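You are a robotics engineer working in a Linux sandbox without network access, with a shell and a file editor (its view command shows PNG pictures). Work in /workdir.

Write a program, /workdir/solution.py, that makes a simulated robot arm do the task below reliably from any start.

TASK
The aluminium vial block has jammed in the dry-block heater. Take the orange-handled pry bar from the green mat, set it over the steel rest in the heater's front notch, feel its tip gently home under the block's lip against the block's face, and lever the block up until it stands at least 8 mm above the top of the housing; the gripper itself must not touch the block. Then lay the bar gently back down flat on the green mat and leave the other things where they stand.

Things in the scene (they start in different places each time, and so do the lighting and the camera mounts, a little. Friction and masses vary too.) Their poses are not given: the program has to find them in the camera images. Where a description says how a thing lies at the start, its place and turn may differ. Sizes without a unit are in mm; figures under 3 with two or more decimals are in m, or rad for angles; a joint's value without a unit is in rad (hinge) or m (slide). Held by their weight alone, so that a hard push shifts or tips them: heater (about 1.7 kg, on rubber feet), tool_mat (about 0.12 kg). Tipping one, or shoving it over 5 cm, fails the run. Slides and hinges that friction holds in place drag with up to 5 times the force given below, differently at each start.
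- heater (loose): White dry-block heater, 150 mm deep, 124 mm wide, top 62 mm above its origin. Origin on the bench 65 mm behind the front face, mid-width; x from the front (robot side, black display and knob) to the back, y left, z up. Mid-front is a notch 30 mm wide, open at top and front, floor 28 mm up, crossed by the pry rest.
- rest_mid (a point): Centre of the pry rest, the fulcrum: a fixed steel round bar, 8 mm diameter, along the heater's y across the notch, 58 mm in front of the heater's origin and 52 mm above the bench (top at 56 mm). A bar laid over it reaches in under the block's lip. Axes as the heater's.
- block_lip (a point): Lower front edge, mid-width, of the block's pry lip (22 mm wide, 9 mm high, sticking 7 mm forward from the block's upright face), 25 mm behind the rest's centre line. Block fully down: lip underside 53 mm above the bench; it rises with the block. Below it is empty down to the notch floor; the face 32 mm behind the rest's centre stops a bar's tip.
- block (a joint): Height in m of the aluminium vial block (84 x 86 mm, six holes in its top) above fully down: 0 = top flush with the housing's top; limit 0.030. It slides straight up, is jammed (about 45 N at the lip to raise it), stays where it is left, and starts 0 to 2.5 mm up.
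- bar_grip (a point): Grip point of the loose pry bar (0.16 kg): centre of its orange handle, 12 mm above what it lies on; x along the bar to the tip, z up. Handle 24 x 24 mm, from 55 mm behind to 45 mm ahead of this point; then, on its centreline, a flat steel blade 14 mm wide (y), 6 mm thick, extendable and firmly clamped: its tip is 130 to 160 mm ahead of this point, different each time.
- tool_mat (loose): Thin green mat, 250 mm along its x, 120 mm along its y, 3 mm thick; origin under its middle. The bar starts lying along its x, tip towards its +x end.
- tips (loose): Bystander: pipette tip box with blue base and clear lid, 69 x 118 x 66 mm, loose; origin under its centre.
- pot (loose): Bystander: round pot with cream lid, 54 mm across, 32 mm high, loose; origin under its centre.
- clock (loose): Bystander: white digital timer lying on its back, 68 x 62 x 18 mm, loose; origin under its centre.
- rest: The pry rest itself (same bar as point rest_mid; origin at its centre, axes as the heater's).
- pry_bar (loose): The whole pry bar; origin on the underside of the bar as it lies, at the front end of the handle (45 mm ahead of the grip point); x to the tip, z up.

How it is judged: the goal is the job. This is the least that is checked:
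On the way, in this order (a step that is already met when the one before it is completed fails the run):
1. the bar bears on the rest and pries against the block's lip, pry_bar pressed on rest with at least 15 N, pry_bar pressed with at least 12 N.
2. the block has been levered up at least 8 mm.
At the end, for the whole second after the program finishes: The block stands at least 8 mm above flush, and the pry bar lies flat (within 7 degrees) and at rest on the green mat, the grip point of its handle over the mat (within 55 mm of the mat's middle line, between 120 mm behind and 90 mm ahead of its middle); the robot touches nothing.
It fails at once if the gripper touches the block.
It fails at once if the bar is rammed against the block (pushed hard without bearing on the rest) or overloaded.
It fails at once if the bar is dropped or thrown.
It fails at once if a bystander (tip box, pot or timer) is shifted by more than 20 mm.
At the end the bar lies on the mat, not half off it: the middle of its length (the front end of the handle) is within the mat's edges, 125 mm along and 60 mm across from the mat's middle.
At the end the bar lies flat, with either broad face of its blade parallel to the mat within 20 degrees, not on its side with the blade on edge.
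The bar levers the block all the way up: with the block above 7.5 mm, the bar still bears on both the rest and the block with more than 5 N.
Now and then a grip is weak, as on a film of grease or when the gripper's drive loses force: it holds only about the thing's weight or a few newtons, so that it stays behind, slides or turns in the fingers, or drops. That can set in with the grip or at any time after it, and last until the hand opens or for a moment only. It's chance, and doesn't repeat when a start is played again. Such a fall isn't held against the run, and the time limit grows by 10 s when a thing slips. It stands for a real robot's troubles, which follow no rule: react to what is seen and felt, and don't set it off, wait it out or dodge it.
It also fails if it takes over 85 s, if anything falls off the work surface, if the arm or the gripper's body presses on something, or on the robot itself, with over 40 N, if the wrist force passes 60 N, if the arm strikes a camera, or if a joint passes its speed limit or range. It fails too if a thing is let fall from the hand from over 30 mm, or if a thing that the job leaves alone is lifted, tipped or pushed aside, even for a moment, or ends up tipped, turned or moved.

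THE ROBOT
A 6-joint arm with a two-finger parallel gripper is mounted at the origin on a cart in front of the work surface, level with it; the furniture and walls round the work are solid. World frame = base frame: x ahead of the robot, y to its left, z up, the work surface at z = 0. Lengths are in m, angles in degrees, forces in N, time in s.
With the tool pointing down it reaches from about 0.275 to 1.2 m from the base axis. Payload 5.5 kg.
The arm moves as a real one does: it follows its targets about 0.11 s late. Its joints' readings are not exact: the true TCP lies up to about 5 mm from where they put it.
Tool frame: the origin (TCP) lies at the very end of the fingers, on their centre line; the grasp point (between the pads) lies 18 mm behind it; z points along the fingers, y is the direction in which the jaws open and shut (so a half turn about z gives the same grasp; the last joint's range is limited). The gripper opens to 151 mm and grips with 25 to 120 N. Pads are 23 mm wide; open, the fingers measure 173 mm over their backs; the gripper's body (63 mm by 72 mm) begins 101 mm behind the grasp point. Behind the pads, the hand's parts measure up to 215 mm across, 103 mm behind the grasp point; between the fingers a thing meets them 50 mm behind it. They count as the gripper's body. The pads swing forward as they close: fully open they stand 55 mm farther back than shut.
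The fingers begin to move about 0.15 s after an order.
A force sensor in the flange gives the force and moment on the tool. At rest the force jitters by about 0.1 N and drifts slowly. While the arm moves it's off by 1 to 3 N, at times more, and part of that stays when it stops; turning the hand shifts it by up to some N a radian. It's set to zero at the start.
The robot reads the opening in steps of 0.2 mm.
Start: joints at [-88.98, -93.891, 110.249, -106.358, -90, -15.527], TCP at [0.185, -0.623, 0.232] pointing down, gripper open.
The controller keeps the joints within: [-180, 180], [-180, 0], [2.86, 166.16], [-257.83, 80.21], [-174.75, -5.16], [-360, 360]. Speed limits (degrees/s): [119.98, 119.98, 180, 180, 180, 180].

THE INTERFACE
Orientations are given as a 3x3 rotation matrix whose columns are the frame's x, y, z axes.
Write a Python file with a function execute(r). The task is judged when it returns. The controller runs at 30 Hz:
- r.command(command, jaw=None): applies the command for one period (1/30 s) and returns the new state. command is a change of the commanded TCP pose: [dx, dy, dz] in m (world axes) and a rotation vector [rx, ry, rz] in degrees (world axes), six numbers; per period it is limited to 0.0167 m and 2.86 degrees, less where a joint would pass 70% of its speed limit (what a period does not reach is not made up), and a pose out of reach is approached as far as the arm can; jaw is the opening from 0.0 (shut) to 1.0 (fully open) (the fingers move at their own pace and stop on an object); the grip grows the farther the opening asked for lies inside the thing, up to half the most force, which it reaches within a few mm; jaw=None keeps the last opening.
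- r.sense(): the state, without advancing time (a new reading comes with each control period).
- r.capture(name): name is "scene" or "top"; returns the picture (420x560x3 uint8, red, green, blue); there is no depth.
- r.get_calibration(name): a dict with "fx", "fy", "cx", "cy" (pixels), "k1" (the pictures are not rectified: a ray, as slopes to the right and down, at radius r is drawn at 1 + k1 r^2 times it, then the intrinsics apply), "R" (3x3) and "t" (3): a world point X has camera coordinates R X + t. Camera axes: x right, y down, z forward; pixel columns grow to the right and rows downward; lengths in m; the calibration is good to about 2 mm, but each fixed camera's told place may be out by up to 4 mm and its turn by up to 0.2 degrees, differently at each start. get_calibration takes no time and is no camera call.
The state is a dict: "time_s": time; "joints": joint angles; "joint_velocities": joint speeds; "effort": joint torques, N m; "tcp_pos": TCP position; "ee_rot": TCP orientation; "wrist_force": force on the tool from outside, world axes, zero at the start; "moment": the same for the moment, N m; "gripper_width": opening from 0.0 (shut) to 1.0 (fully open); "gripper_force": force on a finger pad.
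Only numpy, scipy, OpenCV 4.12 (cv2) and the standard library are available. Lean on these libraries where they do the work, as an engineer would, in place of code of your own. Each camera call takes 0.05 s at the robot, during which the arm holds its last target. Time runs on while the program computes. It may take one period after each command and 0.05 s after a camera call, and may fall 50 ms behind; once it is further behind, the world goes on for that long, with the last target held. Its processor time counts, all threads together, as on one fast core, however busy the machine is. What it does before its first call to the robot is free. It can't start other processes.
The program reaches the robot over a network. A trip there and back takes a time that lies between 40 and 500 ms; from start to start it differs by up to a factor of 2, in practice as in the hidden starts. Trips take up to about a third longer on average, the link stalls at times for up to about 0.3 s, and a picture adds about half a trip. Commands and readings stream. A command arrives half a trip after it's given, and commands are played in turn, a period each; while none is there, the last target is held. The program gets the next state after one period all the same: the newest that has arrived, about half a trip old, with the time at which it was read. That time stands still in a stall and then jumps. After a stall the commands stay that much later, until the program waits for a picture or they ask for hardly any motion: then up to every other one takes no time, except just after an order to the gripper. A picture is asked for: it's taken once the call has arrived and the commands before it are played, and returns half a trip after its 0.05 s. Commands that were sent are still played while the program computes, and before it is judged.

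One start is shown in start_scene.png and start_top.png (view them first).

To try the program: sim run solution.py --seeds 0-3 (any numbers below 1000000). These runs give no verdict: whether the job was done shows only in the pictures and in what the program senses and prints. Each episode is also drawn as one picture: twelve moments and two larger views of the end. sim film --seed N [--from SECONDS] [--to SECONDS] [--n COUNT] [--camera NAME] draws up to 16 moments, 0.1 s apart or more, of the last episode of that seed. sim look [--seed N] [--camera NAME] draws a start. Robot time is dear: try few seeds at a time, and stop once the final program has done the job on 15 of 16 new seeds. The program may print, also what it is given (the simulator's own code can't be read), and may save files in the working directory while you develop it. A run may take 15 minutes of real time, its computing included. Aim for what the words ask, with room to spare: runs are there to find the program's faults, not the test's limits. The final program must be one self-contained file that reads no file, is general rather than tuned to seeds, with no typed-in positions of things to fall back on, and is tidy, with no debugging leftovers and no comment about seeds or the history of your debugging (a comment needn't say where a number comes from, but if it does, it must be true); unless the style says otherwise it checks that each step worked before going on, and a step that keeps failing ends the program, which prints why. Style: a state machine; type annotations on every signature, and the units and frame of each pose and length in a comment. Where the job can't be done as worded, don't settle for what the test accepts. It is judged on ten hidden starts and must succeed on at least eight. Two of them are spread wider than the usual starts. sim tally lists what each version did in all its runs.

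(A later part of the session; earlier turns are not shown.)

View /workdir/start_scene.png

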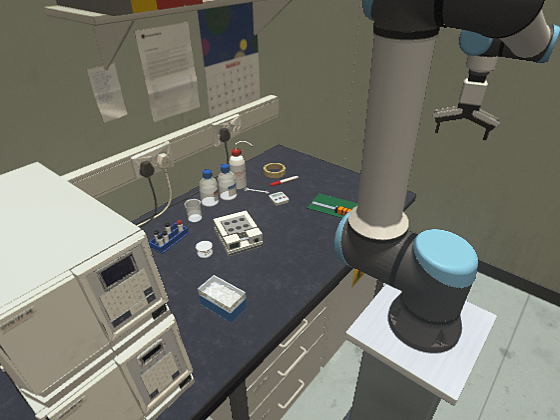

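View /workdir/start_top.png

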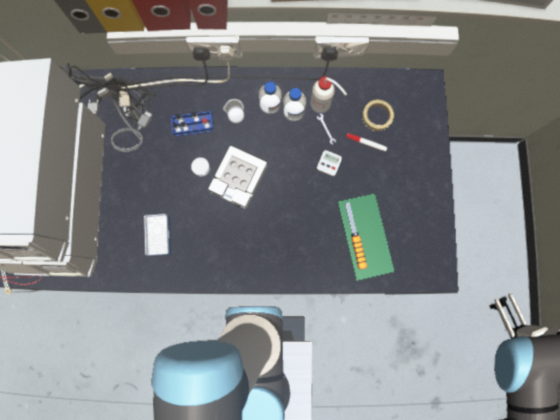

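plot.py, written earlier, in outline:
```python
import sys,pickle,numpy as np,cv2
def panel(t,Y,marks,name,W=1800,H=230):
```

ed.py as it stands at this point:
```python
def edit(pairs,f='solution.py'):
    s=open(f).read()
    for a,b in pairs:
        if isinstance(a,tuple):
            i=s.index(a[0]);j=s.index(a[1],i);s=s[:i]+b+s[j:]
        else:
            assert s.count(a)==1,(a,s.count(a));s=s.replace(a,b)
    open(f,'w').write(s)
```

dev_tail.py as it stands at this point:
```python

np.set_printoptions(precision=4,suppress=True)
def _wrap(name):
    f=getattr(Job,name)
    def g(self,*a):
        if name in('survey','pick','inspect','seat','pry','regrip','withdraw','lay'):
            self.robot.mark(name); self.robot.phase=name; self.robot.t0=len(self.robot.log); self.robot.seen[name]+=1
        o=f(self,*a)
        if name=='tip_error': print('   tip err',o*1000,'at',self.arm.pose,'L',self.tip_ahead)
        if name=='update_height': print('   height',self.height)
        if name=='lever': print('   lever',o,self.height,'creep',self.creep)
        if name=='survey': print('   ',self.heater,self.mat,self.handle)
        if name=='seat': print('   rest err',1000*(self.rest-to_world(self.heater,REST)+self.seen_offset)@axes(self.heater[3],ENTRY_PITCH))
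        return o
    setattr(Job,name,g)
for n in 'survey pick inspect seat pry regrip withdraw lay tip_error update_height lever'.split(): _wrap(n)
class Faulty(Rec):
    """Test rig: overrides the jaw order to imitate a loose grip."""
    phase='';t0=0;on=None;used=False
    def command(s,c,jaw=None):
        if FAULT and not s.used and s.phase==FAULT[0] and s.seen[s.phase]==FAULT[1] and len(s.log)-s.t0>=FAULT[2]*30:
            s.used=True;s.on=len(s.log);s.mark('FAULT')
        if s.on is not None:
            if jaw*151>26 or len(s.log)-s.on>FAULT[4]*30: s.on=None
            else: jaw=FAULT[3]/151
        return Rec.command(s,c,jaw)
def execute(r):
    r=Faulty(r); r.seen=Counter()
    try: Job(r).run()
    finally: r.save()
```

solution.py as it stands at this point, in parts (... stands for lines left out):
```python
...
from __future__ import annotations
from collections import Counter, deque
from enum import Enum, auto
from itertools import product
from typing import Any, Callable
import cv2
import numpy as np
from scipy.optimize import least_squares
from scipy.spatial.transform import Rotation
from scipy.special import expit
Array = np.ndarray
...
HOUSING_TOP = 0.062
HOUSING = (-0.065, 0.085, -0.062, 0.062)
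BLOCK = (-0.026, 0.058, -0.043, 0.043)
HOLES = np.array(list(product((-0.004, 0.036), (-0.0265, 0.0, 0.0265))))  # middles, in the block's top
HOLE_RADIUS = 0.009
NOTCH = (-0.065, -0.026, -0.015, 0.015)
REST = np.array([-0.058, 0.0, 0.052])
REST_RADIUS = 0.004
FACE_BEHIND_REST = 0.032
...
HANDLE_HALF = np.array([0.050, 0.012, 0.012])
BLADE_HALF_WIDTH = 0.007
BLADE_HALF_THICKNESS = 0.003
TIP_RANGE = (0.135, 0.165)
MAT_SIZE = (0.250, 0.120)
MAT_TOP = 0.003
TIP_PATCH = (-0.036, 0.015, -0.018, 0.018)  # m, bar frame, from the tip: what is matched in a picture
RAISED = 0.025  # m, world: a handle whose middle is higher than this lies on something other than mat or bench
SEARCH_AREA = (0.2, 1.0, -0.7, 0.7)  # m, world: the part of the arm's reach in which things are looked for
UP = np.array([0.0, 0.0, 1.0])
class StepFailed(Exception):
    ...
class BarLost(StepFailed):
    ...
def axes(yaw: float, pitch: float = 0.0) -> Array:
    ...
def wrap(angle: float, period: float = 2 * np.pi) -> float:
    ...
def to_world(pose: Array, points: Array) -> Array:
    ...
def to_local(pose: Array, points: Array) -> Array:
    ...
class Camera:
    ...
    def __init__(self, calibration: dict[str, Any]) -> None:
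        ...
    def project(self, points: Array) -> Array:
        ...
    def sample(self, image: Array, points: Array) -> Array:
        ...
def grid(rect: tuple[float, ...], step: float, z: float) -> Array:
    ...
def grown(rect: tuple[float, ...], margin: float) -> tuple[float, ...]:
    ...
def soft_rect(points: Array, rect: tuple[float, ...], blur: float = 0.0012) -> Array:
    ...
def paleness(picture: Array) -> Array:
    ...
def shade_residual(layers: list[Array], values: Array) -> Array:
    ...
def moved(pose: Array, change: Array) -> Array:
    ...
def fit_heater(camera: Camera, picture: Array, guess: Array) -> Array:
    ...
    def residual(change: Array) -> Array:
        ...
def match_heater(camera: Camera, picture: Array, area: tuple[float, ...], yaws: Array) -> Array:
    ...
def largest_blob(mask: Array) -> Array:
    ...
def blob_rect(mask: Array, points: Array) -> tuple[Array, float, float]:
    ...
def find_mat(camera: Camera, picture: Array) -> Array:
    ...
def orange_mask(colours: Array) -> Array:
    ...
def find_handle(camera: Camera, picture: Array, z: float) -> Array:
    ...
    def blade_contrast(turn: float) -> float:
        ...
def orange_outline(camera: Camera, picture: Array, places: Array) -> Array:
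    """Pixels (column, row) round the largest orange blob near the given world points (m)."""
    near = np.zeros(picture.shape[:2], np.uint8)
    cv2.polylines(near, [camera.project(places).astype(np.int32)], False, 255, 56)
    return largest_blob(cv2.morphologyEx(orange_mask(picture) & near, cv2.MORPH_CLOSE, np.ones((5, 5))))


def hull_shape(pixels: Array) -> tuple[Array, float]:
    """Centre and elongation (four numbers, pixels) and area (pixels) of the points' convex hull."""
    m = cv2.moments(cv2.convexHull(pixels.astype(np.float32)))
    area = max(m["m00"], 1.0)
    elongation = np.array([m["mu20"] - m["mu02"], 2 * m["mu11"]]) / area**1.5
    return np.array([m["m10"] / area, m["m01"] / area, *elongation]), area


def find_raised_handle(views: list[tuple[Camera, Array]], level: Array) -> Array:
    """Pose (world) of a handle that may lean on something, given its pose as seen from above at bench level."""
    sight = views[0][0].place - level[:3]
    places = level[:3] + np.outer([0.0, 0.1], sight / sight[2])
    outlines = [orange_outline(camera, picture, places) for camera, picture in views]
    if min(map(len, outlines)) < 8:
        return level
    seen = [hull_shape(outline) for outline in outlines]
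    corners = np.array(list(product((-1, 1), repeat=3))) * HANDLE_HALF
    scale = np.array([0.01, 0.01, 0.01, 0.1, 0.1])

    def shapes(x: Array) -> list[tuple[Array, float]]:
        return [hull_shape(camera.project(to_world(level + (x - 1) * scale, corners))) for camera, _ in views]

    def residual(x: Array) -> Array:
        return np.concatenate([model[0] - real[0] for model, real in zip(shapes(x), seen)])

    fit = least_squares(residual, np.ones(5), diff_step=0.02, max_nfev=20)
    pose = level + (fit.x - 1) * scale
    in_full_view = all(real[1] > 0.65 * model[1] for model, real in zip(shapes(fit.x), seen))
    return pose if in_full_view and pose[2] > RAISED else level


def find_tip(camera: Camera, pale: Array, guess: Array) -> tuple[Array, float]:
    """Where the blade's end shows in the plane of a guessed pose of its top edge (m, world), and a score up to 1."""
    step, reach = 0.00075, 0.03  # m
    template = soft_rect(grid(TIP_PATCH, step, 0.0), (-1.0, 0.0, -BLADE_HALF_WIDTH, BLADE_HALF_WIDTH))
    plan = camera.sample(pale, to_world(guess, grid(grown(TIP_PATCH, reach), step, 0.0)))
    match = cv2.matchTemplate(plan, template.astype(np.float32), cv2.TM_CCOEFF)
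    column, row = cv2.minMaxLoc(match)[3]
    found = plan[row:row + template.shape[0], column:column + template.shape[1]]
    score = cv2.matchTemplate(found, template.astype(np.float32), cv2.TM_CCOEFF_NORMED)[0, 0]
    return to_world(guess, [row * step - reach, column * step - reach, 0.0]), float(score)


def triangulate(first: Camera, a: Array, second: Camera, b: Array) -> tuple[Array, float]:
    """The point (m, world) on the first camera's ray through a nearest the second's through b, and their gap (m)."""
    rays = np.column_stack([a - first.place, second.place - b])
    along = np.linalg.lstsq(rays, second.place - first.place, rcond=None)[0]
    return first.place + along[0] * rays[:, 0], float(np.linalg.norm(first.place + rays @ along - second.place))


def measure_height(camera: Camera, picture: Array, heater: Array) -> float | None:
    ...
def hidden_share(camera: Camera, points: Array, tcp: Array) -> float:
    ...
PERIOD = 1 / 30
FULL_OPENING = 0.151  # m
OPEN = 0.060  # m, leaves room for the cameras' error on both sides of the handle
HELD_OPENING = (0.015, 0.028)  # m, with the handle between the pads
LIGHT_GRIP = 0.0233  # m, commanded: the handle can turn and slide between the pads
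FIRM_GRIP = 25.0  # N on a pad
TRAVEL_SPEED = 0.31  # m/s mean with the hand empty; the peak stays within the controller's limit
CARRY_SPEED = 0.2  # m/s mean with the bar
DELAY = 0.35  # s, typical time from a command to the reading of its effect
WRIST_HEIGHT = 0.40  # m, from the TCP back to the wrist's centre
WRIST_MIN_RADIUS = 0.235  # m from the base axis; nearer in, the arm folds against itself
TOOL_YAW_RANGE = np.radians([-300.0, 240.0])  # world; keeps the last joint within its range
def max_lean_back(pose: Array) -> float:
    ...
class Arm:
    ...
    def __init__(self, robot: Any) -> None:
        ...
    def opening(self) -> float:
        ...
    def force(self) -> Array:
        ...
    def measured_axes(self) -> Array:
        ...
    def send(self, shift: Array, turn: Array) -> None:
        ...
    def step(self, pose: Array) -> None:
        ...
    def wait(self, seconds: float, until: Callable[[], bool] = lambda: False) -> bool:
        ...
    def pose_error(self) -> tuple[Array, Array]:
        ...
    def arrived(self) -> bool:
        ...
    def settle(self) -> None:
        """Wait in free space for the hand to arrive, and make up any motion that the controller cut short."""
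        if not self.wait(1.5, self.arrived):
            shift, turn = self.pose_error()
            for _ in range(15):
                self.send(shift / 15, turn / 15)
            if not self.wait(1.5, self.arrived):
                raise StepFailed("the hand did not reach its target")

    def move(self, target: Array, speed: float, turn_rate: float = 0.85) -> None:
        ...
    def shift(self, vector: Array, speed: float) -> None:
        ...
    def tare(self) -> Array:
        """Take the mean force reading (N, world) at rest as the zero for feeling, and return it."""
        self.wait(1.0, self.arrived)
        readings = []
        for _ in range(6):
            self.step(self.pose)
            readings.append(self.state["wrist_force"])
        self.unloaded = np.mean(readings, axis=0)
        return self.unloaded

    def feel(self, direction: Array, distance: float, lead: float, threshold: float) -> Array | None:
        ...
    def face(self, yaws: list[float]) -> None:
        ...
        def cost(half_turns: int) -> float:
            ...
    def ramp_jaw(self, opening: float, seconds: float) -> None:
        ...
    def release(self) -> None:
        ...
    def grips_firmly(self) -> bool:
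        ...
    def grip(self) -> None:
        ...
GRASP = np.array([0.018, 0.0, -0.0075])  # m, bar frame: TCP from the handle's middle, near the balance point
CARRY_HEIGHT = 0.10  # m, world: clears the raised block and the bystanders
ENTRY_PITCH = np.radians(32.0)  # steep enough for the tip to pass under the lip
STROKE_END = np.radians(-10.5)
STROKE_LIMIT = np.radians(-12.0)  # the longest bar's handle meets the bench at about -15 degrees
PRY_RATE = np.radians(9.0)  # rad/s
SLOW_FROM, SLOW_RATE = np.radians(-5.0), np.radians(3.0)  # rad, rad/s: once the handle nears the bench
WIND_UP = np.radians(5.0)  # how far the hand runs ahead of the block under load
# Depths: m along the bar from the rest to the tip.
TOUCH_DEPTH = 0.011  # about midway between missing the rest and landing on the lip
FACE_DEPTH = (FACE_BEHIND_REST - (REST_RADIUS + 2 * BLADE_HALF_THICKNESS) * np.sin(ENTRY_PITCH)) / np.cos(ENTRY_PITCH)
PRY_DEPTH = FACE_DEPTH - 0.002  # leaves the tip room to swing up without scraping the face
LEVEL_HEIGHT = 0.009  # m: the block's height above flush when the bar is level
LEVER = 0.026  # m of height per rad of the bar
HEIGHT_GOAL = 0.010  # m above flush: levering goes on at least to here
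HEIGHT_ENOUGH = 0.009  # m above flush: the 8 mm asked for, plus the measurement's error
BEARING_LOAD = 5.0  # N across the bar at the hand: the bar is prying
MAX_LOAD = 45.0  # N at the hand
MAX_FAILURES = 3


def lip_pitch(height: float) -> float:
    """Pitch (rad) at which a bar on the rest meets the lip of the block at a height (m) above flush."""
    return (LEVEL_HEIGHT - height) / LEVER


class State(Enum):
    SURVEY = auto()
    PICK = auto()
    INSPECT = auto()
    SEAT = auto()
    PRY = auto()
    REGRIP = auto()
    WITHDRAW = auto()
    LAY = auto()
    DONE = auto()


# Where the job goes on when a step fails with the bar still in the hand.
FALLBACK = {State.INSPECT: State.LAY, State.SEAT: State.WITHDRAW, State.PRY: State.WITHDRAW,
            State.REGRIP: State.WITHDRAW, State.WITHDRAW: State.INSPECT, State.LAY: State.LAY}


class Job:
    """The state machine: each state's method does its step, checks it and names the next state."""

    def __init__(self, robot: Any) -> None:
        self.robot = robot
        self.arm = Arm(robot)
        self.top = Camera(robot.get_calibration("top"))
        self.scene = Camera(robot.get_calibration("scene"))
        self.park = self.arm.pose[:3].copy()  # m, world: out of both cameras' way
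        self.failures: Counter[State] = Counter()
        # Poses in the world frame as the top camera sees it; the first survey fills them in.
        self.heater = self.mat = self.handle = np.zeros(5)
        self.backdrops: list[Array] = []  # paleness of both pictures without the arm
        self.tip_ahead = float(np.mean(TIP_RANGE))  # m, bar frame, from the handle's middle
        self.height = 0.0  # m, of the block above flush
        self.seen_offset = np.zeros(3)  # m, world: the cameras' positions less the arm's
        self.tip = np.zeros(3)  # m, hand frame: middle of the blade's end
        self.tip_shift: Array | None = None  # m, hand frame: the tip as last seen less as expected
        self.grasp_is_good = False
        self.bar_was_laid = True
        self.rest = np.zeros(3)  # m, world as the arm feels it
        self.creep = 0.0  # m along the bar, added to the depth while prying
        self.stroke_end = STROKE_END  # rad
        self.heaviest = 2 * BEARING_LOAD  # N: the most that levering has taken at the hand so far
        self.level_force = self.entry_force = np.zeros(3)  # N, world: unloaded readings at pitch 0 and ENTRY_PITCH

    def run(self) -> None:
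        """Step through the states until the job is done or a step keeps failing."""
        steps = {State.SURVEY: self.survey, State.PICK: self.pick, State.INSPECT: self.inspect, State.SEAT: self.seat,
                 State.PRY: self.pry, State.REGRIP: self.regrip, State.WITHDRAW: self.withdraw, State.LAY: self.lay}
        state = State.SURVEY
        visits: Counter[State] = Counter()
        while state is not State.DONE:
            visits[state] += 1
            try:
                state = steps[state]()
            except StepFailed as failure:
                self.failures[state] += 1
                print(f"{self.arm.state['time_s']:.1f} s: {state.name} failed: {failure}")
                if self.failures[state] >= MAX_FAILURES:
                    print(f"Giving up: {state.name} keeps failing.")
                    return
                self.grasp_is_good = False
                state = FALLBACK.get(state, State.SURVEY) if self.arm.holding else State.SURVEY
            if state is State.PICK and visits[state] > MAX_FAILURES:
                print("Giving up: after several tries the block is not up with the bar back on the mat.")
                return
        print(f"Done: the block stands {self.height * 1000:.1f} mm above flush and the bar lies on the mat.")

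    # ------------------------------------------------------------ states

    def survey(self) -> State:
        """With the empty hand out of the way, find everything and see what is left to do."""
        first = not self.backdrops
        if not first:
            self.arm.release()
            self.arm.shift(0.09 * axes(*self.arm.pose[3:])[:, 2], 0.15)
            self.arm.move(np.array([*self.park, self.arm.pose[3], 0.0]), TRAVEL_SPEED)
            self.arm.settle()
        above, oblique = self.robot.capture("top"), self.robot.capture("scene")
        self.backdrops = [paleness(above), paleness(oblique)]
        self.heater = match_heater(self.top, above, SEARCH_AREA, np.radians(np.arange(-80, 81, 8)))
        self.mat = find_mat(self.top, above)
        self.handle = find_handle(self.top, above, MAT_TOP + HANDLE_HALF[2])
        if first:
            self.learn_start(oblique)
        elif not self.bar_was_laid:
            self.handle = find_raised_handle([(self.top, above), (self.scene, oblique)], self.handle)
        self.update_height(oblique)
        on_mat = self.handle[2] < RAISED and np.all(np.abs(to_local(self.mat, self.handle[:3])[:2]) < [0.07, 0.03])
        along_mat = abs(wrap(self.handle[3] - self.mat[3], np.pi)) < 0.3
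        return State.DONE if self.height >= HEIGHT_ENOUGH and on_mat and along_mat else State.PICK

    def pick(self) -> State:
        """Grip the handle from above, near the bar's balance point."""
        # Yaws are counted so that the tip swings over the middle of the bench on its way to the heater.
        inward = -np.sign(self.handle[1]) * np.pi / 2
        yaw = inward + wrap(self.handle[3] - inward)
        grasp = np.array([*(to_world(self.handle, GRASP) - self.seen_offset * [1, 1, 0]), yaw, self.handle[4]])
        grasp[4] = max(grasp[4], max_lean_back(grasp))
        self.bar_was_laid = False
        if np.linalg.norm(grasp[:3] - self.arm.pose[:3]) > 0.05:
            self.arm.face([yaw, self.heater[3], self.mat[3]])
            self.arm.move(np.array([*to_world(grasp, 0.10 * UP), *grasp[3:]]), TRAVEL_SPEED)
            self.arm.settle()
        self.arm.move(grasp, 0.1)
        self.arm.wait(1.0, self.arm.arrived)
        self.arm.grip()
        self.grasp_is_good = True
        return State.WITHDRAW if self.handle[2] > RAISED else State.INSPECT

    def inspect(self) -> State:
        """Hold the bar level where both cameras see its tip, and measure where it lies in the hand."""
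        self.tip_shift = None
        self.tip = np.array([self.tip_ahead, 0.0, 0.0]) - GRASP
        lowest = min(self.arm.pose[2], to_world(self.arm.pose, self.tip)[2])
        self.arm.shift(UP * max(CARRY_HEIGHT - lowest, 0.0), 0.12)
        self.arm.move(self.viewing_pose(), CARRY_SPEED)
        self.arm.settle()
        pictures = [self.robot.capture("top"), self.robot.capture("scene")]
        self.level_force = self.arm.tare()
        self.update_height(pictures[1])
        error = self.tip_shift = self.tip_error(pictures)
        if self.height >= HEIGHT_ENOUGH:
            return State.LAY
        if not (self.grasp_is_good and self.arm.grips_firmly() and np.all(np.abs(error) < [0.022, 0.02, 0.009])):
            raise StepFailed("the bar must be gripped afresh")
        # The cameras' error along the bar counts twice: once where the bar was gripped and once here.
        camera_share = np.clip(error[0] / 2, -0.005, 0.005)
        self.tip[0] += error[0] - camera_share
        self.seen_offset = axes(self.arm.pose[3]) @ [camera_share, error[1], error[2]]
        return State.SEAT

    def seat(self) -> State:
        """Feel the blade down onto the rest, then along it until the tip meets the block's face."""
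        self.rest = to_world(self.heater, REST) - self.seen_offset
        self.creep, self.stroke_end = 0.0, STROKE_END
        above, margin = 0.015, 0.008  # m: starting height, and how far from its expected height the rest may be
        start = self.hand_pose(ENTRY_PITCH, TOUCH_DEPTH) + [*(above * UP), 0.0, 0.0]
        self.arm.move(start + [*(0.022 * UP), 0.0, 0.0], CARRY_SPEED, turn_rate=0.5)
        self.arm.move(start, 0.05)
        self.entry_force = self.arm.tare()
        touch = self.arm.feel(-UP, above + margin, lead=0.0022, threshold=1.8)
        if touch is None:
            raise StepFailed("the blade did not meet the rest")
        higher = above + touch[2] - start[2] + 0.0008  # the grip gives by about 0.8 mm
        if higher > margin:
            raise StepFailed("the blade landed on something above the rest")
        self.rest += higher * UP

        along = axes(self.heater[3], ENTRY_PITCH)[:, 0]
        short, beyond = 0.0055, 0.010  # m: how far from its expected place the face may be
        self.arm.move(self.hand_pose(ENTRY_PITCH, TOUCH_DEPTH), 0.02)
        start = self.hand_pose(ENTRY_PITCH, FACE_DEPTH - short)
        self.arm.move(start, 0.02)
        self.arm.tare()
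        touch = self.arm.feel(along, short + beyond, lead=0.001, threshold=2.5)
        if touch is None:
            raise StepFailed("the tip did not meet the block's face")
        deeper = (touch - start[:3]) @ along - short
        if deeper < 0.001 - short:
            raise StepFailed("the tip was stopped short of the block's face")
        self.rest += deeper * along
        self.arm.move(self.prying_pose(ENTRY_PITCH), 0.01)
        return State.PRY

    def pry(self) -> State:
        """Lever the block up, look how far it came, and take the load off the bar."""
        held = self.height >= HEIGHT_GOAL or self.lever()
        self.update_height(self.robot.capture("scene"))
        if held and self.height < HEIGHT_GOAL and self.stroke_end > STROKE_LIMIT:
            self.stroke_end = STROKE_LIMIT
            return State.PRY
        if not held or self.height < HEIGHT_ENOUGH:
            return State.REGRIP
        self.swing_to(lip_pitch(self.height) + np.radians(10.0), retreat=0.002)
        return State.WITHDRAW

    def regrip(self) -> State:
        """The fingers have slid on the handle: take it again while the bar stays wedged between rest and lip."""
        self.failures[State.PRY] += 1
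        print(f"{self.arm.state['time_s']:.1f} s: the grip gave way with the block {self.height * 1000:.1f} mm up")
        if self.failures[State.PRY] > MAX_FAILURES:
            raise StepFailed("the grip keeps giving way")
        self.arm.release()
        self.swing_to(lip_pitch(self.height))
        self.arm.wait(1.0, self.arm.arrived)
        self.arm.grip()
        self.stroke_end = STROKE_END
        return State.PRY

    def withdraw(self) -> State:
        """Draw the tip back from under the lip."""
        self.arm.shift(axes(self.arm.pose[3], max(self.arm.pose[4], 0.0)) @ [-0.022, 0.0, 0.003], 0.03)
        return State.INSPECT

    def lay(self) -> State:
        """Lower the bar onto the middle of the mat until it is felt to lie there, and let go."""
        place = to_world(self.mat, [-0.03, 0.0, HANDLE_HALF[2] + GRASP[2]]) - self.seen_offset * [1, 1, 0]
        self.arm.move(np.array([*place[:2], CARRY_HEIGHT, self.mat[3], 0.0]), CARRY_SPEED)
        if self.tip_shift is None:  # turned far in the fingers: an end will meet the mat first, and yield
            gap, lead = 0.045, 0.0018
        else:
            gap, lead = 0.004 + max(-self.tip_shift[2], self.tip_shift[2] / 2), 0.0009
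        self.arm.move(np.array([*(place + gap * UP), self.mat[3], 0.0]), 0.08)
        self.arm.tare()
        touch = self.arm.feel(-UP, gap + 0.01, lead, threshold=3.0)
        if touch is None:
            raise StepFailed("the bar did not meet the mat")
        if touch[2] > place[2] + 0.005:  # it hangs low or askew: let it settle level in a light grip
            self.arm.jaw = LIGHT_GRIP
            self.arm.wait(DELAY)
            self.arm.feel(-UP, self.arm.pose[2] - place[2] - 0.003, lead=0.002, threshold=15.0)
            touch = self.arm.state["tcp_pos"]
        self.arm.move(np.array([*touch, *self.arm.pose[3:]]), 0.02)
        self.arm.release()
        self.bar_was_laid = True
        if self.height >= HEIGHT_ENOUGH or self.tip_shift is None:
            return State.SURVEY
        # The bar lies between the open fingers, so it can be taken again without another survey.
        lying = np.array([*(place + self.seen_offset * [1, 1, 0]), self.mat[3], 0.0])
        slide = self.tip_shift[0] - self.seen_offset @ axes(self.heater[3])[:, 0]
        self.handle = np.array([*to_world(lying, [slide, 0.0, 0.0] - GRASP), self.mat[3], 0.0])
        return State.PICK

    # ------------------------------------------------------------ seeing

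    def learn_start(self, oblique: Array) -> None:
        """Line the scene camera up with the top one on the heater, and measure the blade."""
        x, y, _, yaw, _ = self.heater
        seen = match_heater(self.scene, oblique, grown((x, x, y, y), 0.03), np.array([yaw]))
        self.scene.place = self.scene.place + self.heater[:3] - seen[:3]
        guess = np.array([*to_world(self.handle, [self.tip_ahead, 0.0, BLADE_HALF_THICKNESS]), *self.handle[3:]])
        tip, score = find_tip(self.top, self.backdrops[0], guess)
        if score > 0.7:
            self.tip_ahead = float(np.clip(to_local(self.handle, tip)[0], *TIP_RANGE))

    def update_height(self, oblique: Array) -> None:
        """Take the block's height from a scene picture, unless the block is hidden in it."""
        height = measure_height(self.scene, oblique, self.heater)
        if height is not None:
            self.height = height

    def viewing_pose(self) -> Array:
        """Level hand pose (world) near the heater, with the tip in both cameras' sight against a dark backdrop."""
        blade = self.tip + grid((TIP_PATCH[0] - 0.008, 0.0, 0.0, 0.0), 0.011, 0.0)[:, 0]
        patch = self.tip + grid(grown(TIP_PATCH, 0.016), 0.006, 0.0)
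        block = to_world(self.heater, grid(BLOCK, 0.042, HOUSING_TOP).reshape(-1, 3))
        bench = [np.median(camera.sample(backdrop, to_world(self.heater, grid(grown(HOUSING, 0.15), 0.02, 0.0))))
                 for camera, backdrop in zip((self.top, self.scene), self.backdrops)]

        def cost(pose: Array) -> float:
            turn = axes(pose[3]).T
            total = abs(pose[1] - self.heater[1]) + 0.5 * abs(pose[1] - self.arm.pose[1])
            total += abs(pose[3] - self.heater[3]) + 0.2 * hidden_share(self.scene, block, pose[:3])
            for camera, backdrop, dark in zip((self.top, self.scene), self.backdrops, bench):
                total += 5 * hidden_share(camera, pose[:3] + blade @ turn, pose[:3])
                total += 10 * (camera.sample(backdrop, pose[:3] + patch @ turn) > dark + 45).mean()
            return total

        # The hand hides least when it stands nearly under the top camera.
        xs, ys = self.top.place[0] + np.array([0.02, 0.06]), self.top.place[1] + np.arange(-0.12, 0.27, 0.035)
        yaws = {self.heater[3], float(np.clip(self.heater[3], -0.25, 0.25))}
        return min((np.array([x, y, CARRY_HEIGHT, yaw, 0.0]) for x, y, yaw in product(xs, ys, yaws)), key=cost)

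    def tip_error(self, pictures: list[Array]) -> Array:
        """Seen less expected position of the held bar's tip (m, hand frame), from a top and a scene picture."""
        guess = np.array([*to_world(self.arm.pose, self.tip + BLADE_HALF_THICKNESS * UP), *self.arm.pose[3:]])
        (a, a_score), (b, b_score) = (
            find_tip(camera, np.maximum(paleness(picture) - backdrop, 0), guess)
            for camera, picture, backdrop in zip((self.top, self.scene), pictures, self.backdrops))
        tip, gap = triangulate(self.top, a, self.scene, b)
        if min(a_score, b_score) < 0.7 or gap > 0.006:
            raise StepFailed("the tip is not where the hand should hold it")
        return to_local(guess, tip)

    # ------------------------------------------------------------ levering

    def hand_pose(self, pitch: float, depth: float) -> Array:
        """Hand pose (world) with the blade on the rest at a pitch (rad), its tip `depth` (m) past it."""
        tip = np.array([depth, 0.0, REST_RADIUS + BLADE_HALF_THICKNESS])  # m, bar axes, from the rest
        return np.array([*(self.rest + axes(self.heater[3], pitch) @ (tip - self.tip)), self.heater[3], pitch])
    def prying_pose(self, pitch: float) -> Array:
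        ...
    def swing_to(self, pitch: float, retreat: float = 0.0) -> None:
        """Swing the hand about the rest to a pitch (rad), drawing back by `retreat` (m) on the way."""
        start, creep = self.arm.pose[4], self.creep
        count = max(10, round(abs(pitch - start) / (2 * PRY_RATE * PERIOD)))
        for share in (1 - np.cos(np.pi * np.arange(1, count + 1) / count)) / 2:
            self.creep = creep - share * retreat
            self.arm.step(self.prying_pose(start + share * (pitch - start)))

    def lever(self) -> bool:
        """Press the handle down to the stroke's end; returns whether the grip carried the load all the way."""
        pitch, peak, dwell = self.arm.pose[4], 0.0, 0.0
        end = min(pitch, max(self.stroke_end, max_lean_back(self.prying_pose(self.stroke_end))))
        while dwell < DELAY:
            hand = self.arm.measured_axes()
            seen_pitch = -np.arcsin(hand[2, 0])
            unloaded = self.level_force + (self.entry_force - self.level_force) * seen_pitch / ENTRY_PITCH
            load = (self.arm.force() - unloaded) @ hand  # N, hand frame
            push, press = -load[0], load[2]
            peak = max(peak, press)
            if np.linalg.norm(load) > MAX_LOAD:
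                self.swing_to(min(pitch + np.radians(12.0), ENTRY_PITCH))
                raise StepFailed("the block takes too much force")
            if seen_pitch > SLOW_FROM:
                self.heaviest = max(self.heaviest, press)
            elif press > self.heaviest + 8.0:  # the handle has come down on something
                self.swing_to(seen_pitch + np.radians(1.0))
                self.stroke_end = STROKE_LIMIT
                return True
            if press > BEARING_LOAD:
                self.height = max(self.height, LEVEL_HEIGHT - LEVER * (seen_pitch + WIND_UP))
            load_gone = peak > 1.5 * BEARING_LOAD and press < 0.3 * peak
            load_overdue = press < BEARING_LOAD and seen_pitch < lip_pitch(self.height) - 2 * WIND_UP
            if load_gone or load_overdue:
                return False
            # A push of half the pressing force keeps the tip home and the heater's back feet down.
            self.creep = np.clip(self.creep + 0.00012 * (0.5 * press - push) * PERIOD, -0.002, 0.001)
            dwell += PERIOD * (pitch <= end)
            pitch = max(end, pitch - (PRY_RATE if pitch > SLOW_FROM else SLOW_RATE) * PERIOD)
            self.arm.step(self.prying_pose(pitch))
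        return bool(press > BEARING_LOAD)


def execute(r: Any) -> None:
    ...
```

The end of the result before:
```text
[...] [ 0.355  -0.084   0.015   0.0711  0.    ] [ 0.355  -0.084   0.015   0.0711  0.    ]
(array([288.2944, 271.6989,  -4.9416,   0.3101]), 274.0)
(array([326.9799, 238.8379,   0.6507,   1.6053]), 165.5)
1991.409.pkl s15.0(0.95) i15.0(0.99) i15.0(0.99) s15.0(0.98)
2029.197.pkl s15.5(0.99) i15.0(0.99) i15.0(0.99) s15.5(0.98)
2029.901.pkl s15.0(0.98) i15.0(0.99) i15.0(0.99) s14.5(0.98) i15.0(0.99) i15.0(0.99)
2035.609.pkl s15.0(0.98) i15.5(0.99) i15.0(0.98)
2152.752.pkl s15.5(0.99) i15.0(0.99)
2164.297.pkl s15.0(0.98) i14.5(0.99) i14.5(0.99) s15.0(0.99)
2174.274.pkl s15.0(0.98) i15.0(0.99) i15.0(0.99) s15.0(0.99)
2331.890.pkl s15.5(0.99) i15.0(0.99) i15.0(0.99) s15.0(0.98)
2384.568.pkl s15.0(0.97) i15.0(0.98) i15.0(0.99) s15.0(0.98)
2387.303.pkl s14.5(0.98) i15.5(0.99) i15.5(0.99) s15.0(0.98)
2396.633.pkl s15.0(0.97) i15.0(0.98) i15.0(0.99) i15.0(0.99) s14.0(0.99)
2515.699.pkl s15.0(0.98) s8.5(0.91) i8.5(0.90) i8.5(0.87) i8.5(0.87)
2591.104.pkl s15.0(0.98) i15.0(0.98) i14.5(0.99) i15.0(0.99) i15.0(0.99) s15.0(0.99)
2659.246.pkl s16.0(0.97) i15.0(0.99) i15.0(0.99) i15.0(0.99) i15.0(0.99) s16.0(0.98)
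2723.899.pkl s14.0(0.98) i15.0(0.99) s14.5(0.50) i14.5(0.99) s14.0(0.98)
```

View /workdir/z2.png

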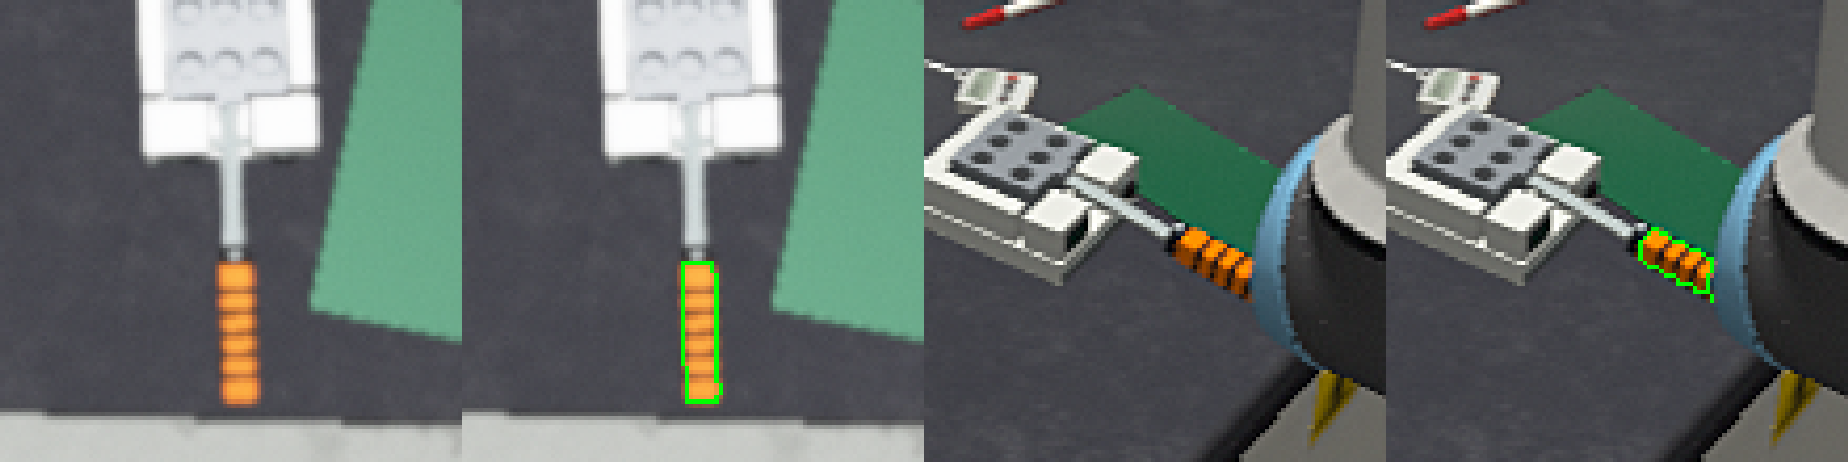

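```bash
cd /workdir; cat > t7.py <<'E'
from plot import *
import glob
o=[]
for f in sorted(glob.glob('data/run_*.pkl'))[-8:]:
    d=load(f);m=d['marks'];k=[j for j in range(len(m)-1) if m[j][1]=='seat' and m[j+1][1]=='pry']
    if not k: continue
    a,b=m[k[-1]][0]+55,m[k[-1]+1][0]+10
    R=d['R'][b];al=R[:,0]*np.sign(R[0,0]);F=d['F'][a:b]-d['F'][a+18:a+26].mean(0)
    o.append(panel(d['t'][a:b],np.c_[-F@al,F[:,2],(d['p'][a:b,2]-d['p'][b,2])*200],[],f))
cv2.imwrite('z.png',np.vstack(o))
E
python3 t7.py
```

View /workdir/z.png

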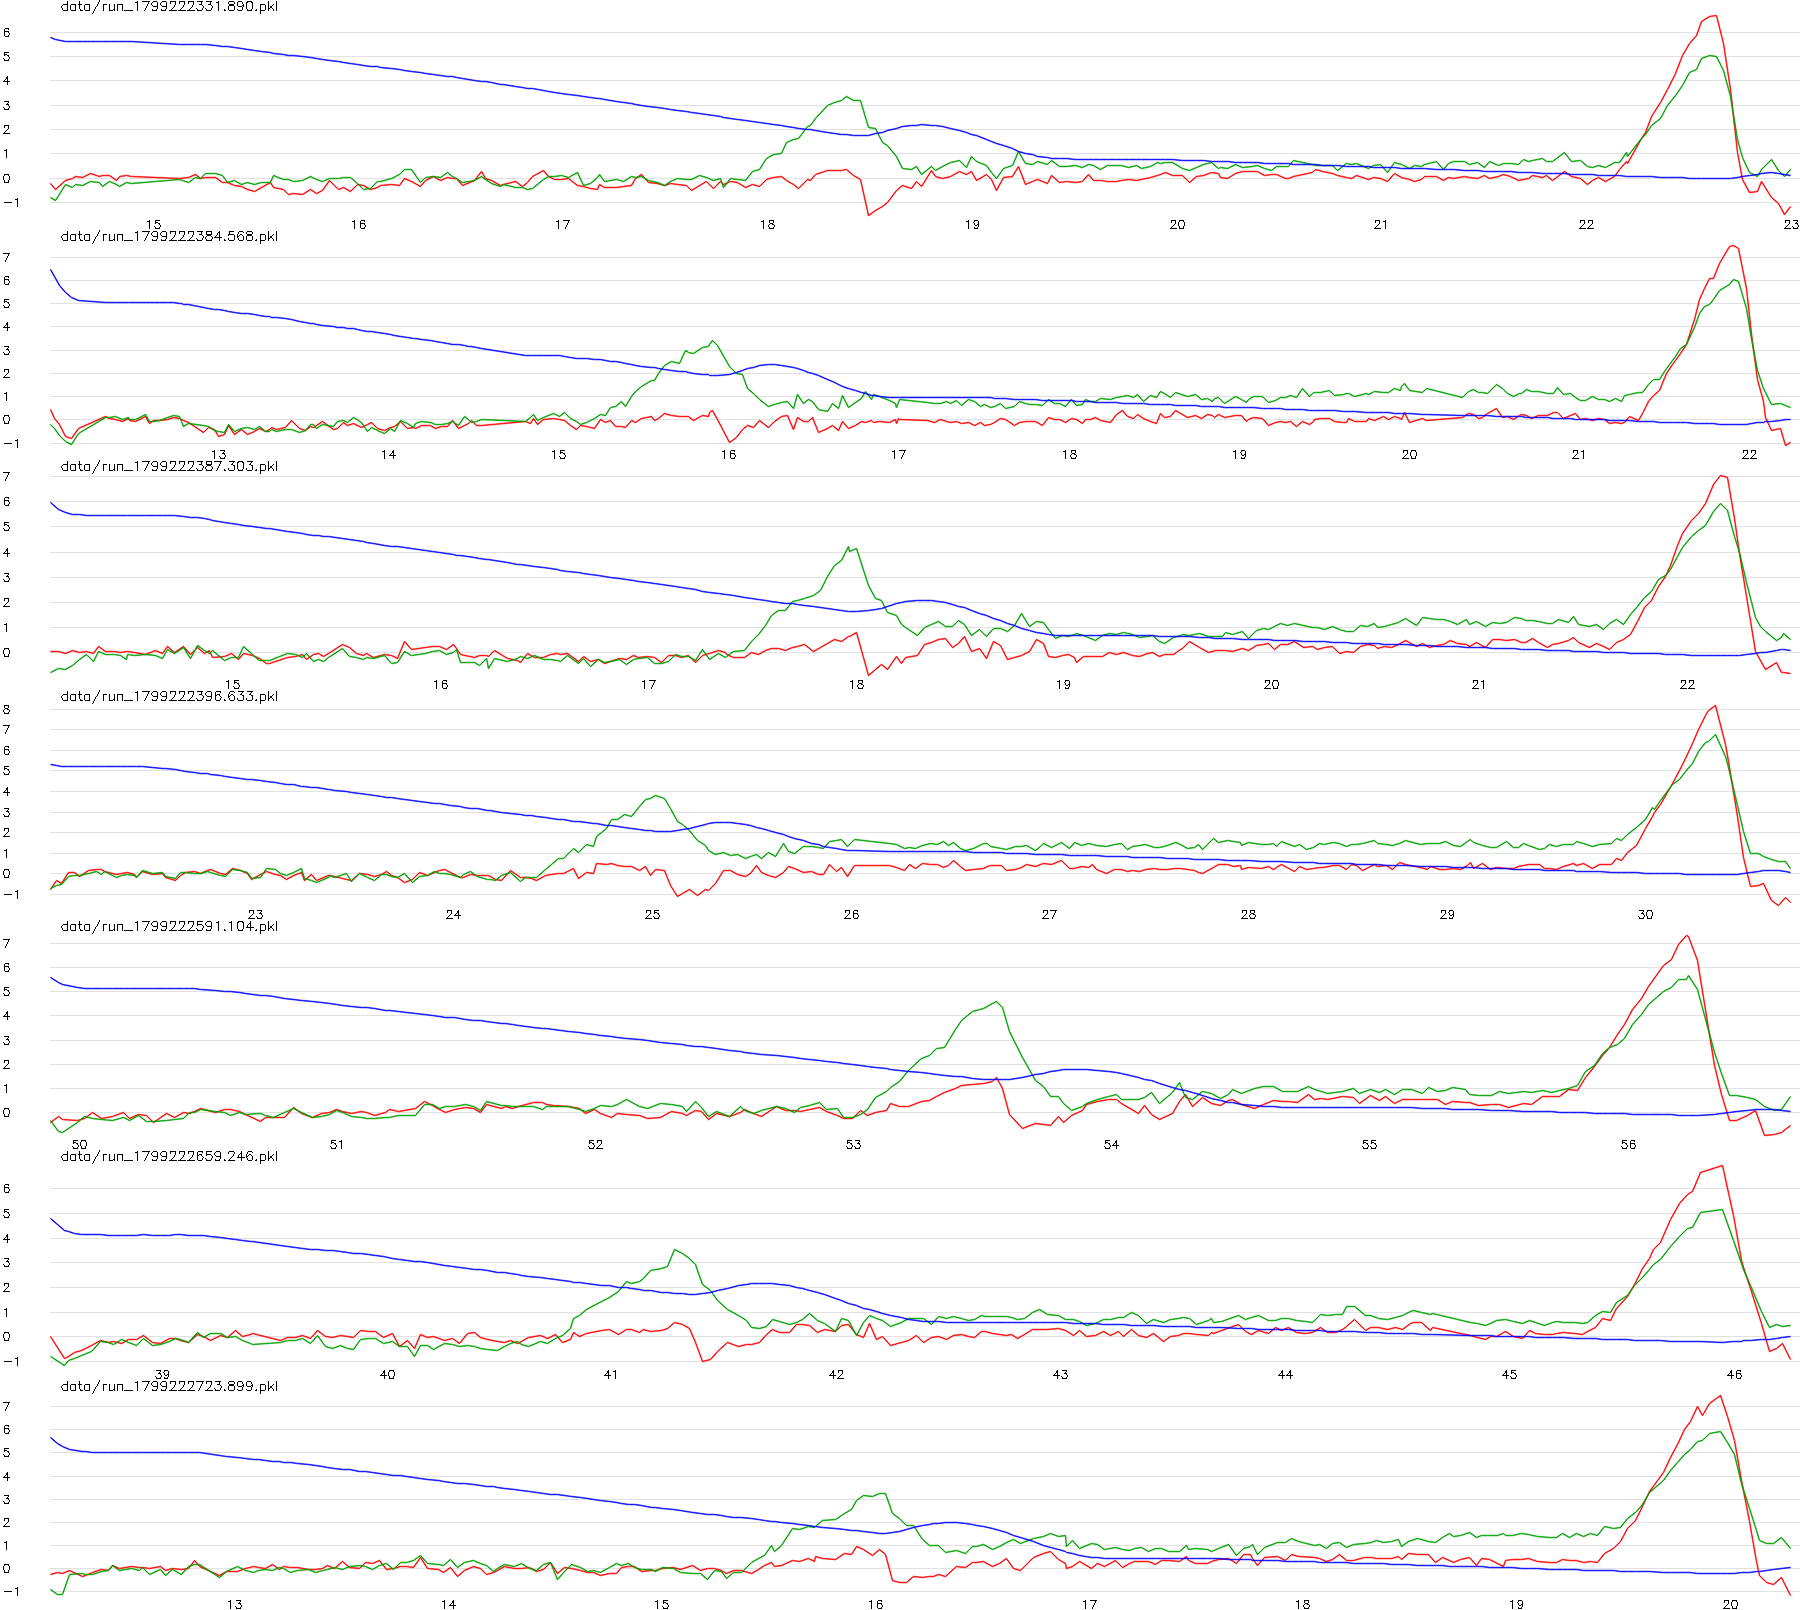

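```bash
cd /workdir; python3 - <<'E'
from ed import edit
edit([
(("def hull_shape","def find_tip"),'''def find_raised_handle(views: list[tuple[Camera, Array]], level: Array) -> Array:
    """Pose (world) of a handle that may lean on something, given its pose as seen from above at bench level.

    The handle is slid up the top camera's line of sight and pitched until its outline best covers
    the orange in both pictures, which also works when a part of it is hidden.
    """
    sight = views[0][0].place - level[:3]
    sight = sight / sight[2]
    outlines = [orange_outline(camera, picture, level[:3] + np.outer([0.0, 0.1], sight)) for camera, picture in views]
    if min(map(len, outlines)) < 20:
        return level
    hulls = [cv2.convexHull(outline.astype(np.float32)) for outline in outlines]
    corners = np.array(list(product((-1, 1), repeat=3))) * HANDLE_HALF

    def overlap(pose: Array) -> float:
        points, total = to_world(pose, corners), 0.0
        for (camera, _), hull in zip(views, hulls):
            model = cv2.convexHull(camera.project(points).astype(np.float32))
            common = cv2.intersectConvexConvex(model, hull)[0]
            total += (common - 0.2 * cv2.contourArea(model)) / cv2.contourArea(hull)
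        return total

    def best(pose: Array, lifts: Array, pitches: Array) -> Array:
        return max((pose + [*(lift * sight), 0.0, pitch] for lift, pitch in product(lifts, pitches)), key=overlap)

    coarse = best(level, np.arange(0.0, 0.1, 0.006), np.radians(np.arange(-30, 31, 6)))
    fine = best(coarse, np.arange(-0.006, 0.007, 0.0015), np.radians(np.arange(-6, 7, 1.5)))
    return fine if fine[2] > RAISED else level


'''),
("def triangulate",'''def blade_is_on_edge(camera: Camera, pale: Array, tip: Array) -> bool:
    """Whether a camera above sees the narrow side of the blade that ends at a pose (world)."""
    step = 0.0005  # m
    profile = camera.sample(pale, to_world(tip, grid((-0.04, -0.01, -0.018, 0.018), step, 0.0))).mean(axis=0)
    surround = max(profile[:8].mean(), profile[-8:].mean())
    return bool(step * (profile > (profile.max() + surround) / 2).sum() < 1.6 * BLADE_HALF_WIDTH)


def triangulate'''),
("    LAY = auto()\n","    LAY = auto()\n    ROLL = auto()\n"),
("State.LAY: self.lay}","State.LAY: self.lay,\n                 State.ROLL: self.roll}"),
("visits[state] > MAX_FAILURES:","visits[state] > MAX_PICKS:"),
("MAX_FAILURES = 3\n","MAX_FAILURES = 3  # of any one step\nMAX_PICKS = 5\n"),
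("HEIGHT_ENOUGH = 0.009  # m above flush: the 8 mm asked for, plus the measurement's error","HEIGHT_ENOUGH = 0.009  # m above flush: the 8 mm asked for, plus 1 mm for the measurement's error"),
("        self.bar_was_laid = True\n        self.rest","        self.bar_was_laid = True\n        self.on_edge = False  # the bar has rolled onto its side\n        self.rest"),
(("        on_mat = self.handle[2]","    def pick"),'''        on_mat = self.handle[2] < RAISED and np.all(np.abs(to_local(self.mat, self.handle[:3])[:2]) < [0.08, 0.04])
        along_mat = abs(wrap(self.handle[3] - self.mat[3], np.pi)) < 0.3
        if self.height < HEIGHT_ENOUGH or not (on_mat and along_mat):
            return State.PICK
        return State.PICK if blade_is_on_edge(self.top, self.backdrops[0], self.lying_tip()) else State.DONE

'''),
(("        if self.height >= HEIGHT_ENOUGH:\n            return State.LAY","        return State.SEAT"),'''        if self.height >= HEIGHT_ENOUGH or self.on_edge or not self.grasp_is_good:
            return State.LAY
        if not (self.arm.grips_firmly() and np.all(np.abs(error) < [0.022, 0.02, 0.007])):
            raise StepFailed("the grip is weak or the bar has shifted in it")
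        # The cameras' error along the bar counts twice: once where the bar was gripped and once here.
        # What it cannot explain is put down to the bar's place in the fingers.
        camera_share = np.clip(error * [0.5, 1.0, 1.0], [-0.005, -0.02, -0.003], [0.005, 0.02, 0.003])
        self.tip += error - camera_share
        self.seen_offset = axes(self.arm.pose[3]) @ camera_share
'''),
("        self.tip_shift = None\n        self.tip =","        self.tip_shift, self.on_edge = None, False\n        self.tip ="),
("error = self.tip_shift = self.tip_error(pictures)","error = self.tip_shift = self.look_at_tip(pictures)"),
(("    def tip_error","    # ------------------------------------------------------------ levering"),'''    def look_at_tip(self, pictures: list[Array]) -> Array:
        """Seen less expected position of the held bar's tip (m, hand frame); notes whether the blade is on edge."""
        guess = np.array([*to_world(self.arm.pose, self.tip + BLADE_HALF_THICKNESS * UP), *self.arm.pose[3:]])
        above, oblique = (np.maximum(paleness(p) - backdrop, 0) for p, backdrop in zip(pictures, self.backdrops))
        (a, a_score), (b, b_score) = find_tip(self.top, above, guess), find_tip(self.scene, oblique, guess)
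        tip, gap = triangulate(self.top, a, self.scene, b)
        self.on_edge = a_score > 0.7 and blade_is_on_edge(self.top, above, np.array([*a, *guess[3:]]))
        if min(a_score, b_score) < 0.7 or gap > 0.006:
            raise StepFailed("the tip is not where the hand should hold it")
        return to_local(guess, tip)

'''),
(("        guess = np.array([*to_world(self.handle, [self.tip_ahead","    def update_height"),'''        self.tip_ahead = float(np.clip(to_local(self.handle, self.lying_tip()[:3])[0], *TIP_RANGE))

    def lying_tip(self) -> Array:
        """Pose (world) of the tip's top edge in the last survey; where it is expected if it does not stand out."""
        guess = np.array([*to_world(self.handle, [self.tip_ahead, 0.0, BLADE_HALF_THICKNESS]), *self.handle[3:]])
        tip, score = find_tip(self.top, self.backdrops[0], guess)
        return np.array([*tip, *guess[3:]]) if score > 0.7 else guess

'''),
("above, margin = 0.015, 0.008","above, margin = 0.015, 0.009"),
("        self.entry_force = self.arm.tare()\n","        self.entry_force = self.arm.tare()\n        if not self.arm.arrived():\n            raise StepFailed(\"the blade met something above the notch\")\n"),
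("        self.arm.tare()\n        touch = self.arm.feel(along","        if (self.entry_force - self.arm.tare()) @ along > 5.0:\n            raise StepFailed(\"the tip did not pass under the lip\")\n        touch = self.arm.feel(along"),
("        self.wait(1.0, self.arrived)\n        readings","        self.wait(1.5, self.arrived)\n        readings"),
("share * retreat","share**3 * retreat"),
("drawing back by `retreat` (m) on the way","drawing back by `retreat` (m) once the load is off"),
("        pitch, peak, dwell = self.arm.pose[4], 0.0, 0.0\n","        pitch, peak, dwell, grip_failed = self.arm.pose[4], 0.0, 0.0, False\n"),
("            if load_gone or load_overdue:\n","            grip_failed |= not self.arm.grips_firmly()\n            if load_gone or load_overdue or (grip_failed and seen_pitch < lip_pitch(self.height)):\n"),
(("        place = to_world(self.mat, [-0.03","        self.arm.move(np.array([*place[:2]"),'''        aside = -2 * HANDLE_HALF[1] * self.on_edge  # m: leaves room to roll the bar over
        place = to_world(self.mat, [-0.03, aside, HANDLE_HALF[2] + GRASP[2]]) - self.seen_offset * [1, 1, 0]
'''),
("self.tip_shift[2] / 2), 0.0009","self.tip_shift[2] / 2), 0.001"),
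(("        if touch[2] > place[2] + 0.005:","    # ------------------------------------------------------------ seeing"),'''        self.arm.move(np.array([*touch, *self.arm.pose[3:]]), 0.02)
        if touch[2] > place[2] + 0.004:  # it hangs low or askew: let it settle level in a loosening grip
            self.arm.jaw = LIGHT_GRIP
            self.arm.wait(DELAY)
            self.arm.feel(-UP, touch[2] - place[2] - 0.012, lead=0.0015, threshold=10.0)
            self.arm.ramp_jaw(LIGHT_GRIP + 0.001, 0.6)
        self.arm.release()
        self.bar_was_laid = True
        slide = 0.0 if self.tip_shift is None else self.tip_shift[0] - self.seen_offset @ axes(self.heater[3])[:, 0]
        lying = np.array([*(place + self.seen_offset * [1, 1, 0]), self.mat[3], 0.0])
        self.handle = np.array([*to_world(lying, [slide, 0.0, 0.0] - GRASP), self.mat[3], 0.0])
        return State.ROLL if self.on_edge else self.after_laying()

    def roll(self) -> State:
        """Tip the bar from its side onto its face with the inside of one open finger; the next look checks it."""
        width, push_height = 2 * HANDLE_HALF[1], 0.016  # m
        # The pad's edge circles the handle's far bottom edge; the open pads stand about 6 mm back from the TCP.
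        pivot = np.array([0.0, OPEN / 2 + HANDLE_HALF[1], MAT_TOP - 0.006])  # m, hand frame at bench level
        origin = np.array([*self.arm.pose[:2], 0.0, *self.arm.pose[3:]])
        angles = np.arctan2(push_height, width) + np.radians(np.linspace(0.0, 65.0, 45))
        arc = pivot + np.hypot(width, push_height) * np.column_stack([0 * angles, -np.cos(angles), np.sin(angles)])
        poses = [np.array([*point, *origin[3:]]) for point in to_world(origin, arc)]
        self.arm.move(poses[0], 0.03)
        for pose in poses:
            self.arm.step(pose)
        self.arm.wait(DELAY)
        self.handle[:3] = to_world(self.handle, [0.0, width, 0.0])
        return self.after_laying()

    def after_laying(self) -> State:
        """If there is levering left and the bar's place between the open fingers is known, take it again at once."""
        return State.PICK if self.height < HEIGHT_ENOUGH and self.tip_shift is not None else State.SURVEY

'''),
])
s=open('dev_tail.py').read()
s=s.replace('tip_error','look_at_tip').replace("'withdraw','lay')","'withdraw','lay','roll')").replace("withdraw lay ","withdraw lay roll ").replace("'L',self.tip_ahead","'L',self.tip_ahead,'edge',self.on_edge")
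open('dev_tail.py','w').write(s)
E
head -9 t6.py > t8.py; echo "import time;t=time.process_time();find_raised_handle(V,lv);print(time.process_time()-t)
d=load('data/run_1799222515.699.pkl');C={n:Camera(d['cal'][n]) for n in d['cal']}
h=match_heater(C['top'],d['pics'][0][2],SEARCH_AREA,np.radians(np.arange(-72,73,8)))
hs=match_heater(C['scene'],d['pics'][1][2],grown((h[0],h[0],h[1],h[1]),0.024),[h[3]]);C['scene'].place+=h[:3]-hs[:3]
import solution; solution.RAISED=0
for k in (0,2):
  V=[(C[n],im) for n,_,im,_ in d['pics'][k:k+2]];lv=find_handle(*V[0],.015);print(lv,find_raised_handle(V,lv))
for f in sorted(glob.glob('data/run_*.pkl')):
  d=load(f);C={n:Camera(d['cal'][n]) for n in d['cal']}
  h=match_heater(C['top'],d['pics'][0][2],SEARCH_AREA,np.radians(np.arange(-72,73,8)))
  hs=match_heater(C['scene'],d['pics'][1][2],grown((h[0],h[0],h[1],h[1]),0.024),[h[3]]);C['scene'].place+=h[:3]-hs[:3]
  V=[(C[n],im) for n,_,im,_ in d['pics'][:2]];lv=find_handle(*V[0],.015);print(find_raised_handle(V,lv))
" >> t8.py; python3 t8.py
```

```text
[('top', 0.3), ('scene', 0.7), ('top', 9.7), ('scene', 10.1), ('scene', 26.7), ('top', 35.5), ('scene', 35.9), ('top', 44.3), ('scene', 44.7), ('top', 58.3), ('scene', 58.7)]
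Traceback (most recent call last):
  File "/workdir/t8.py", line 10, in <module>
    import time;t=time.process_time();find_raised_handle(V,lv);print(time.process_time()-t)
                                                           ^^
NameError: name 'lv' is not defined
```

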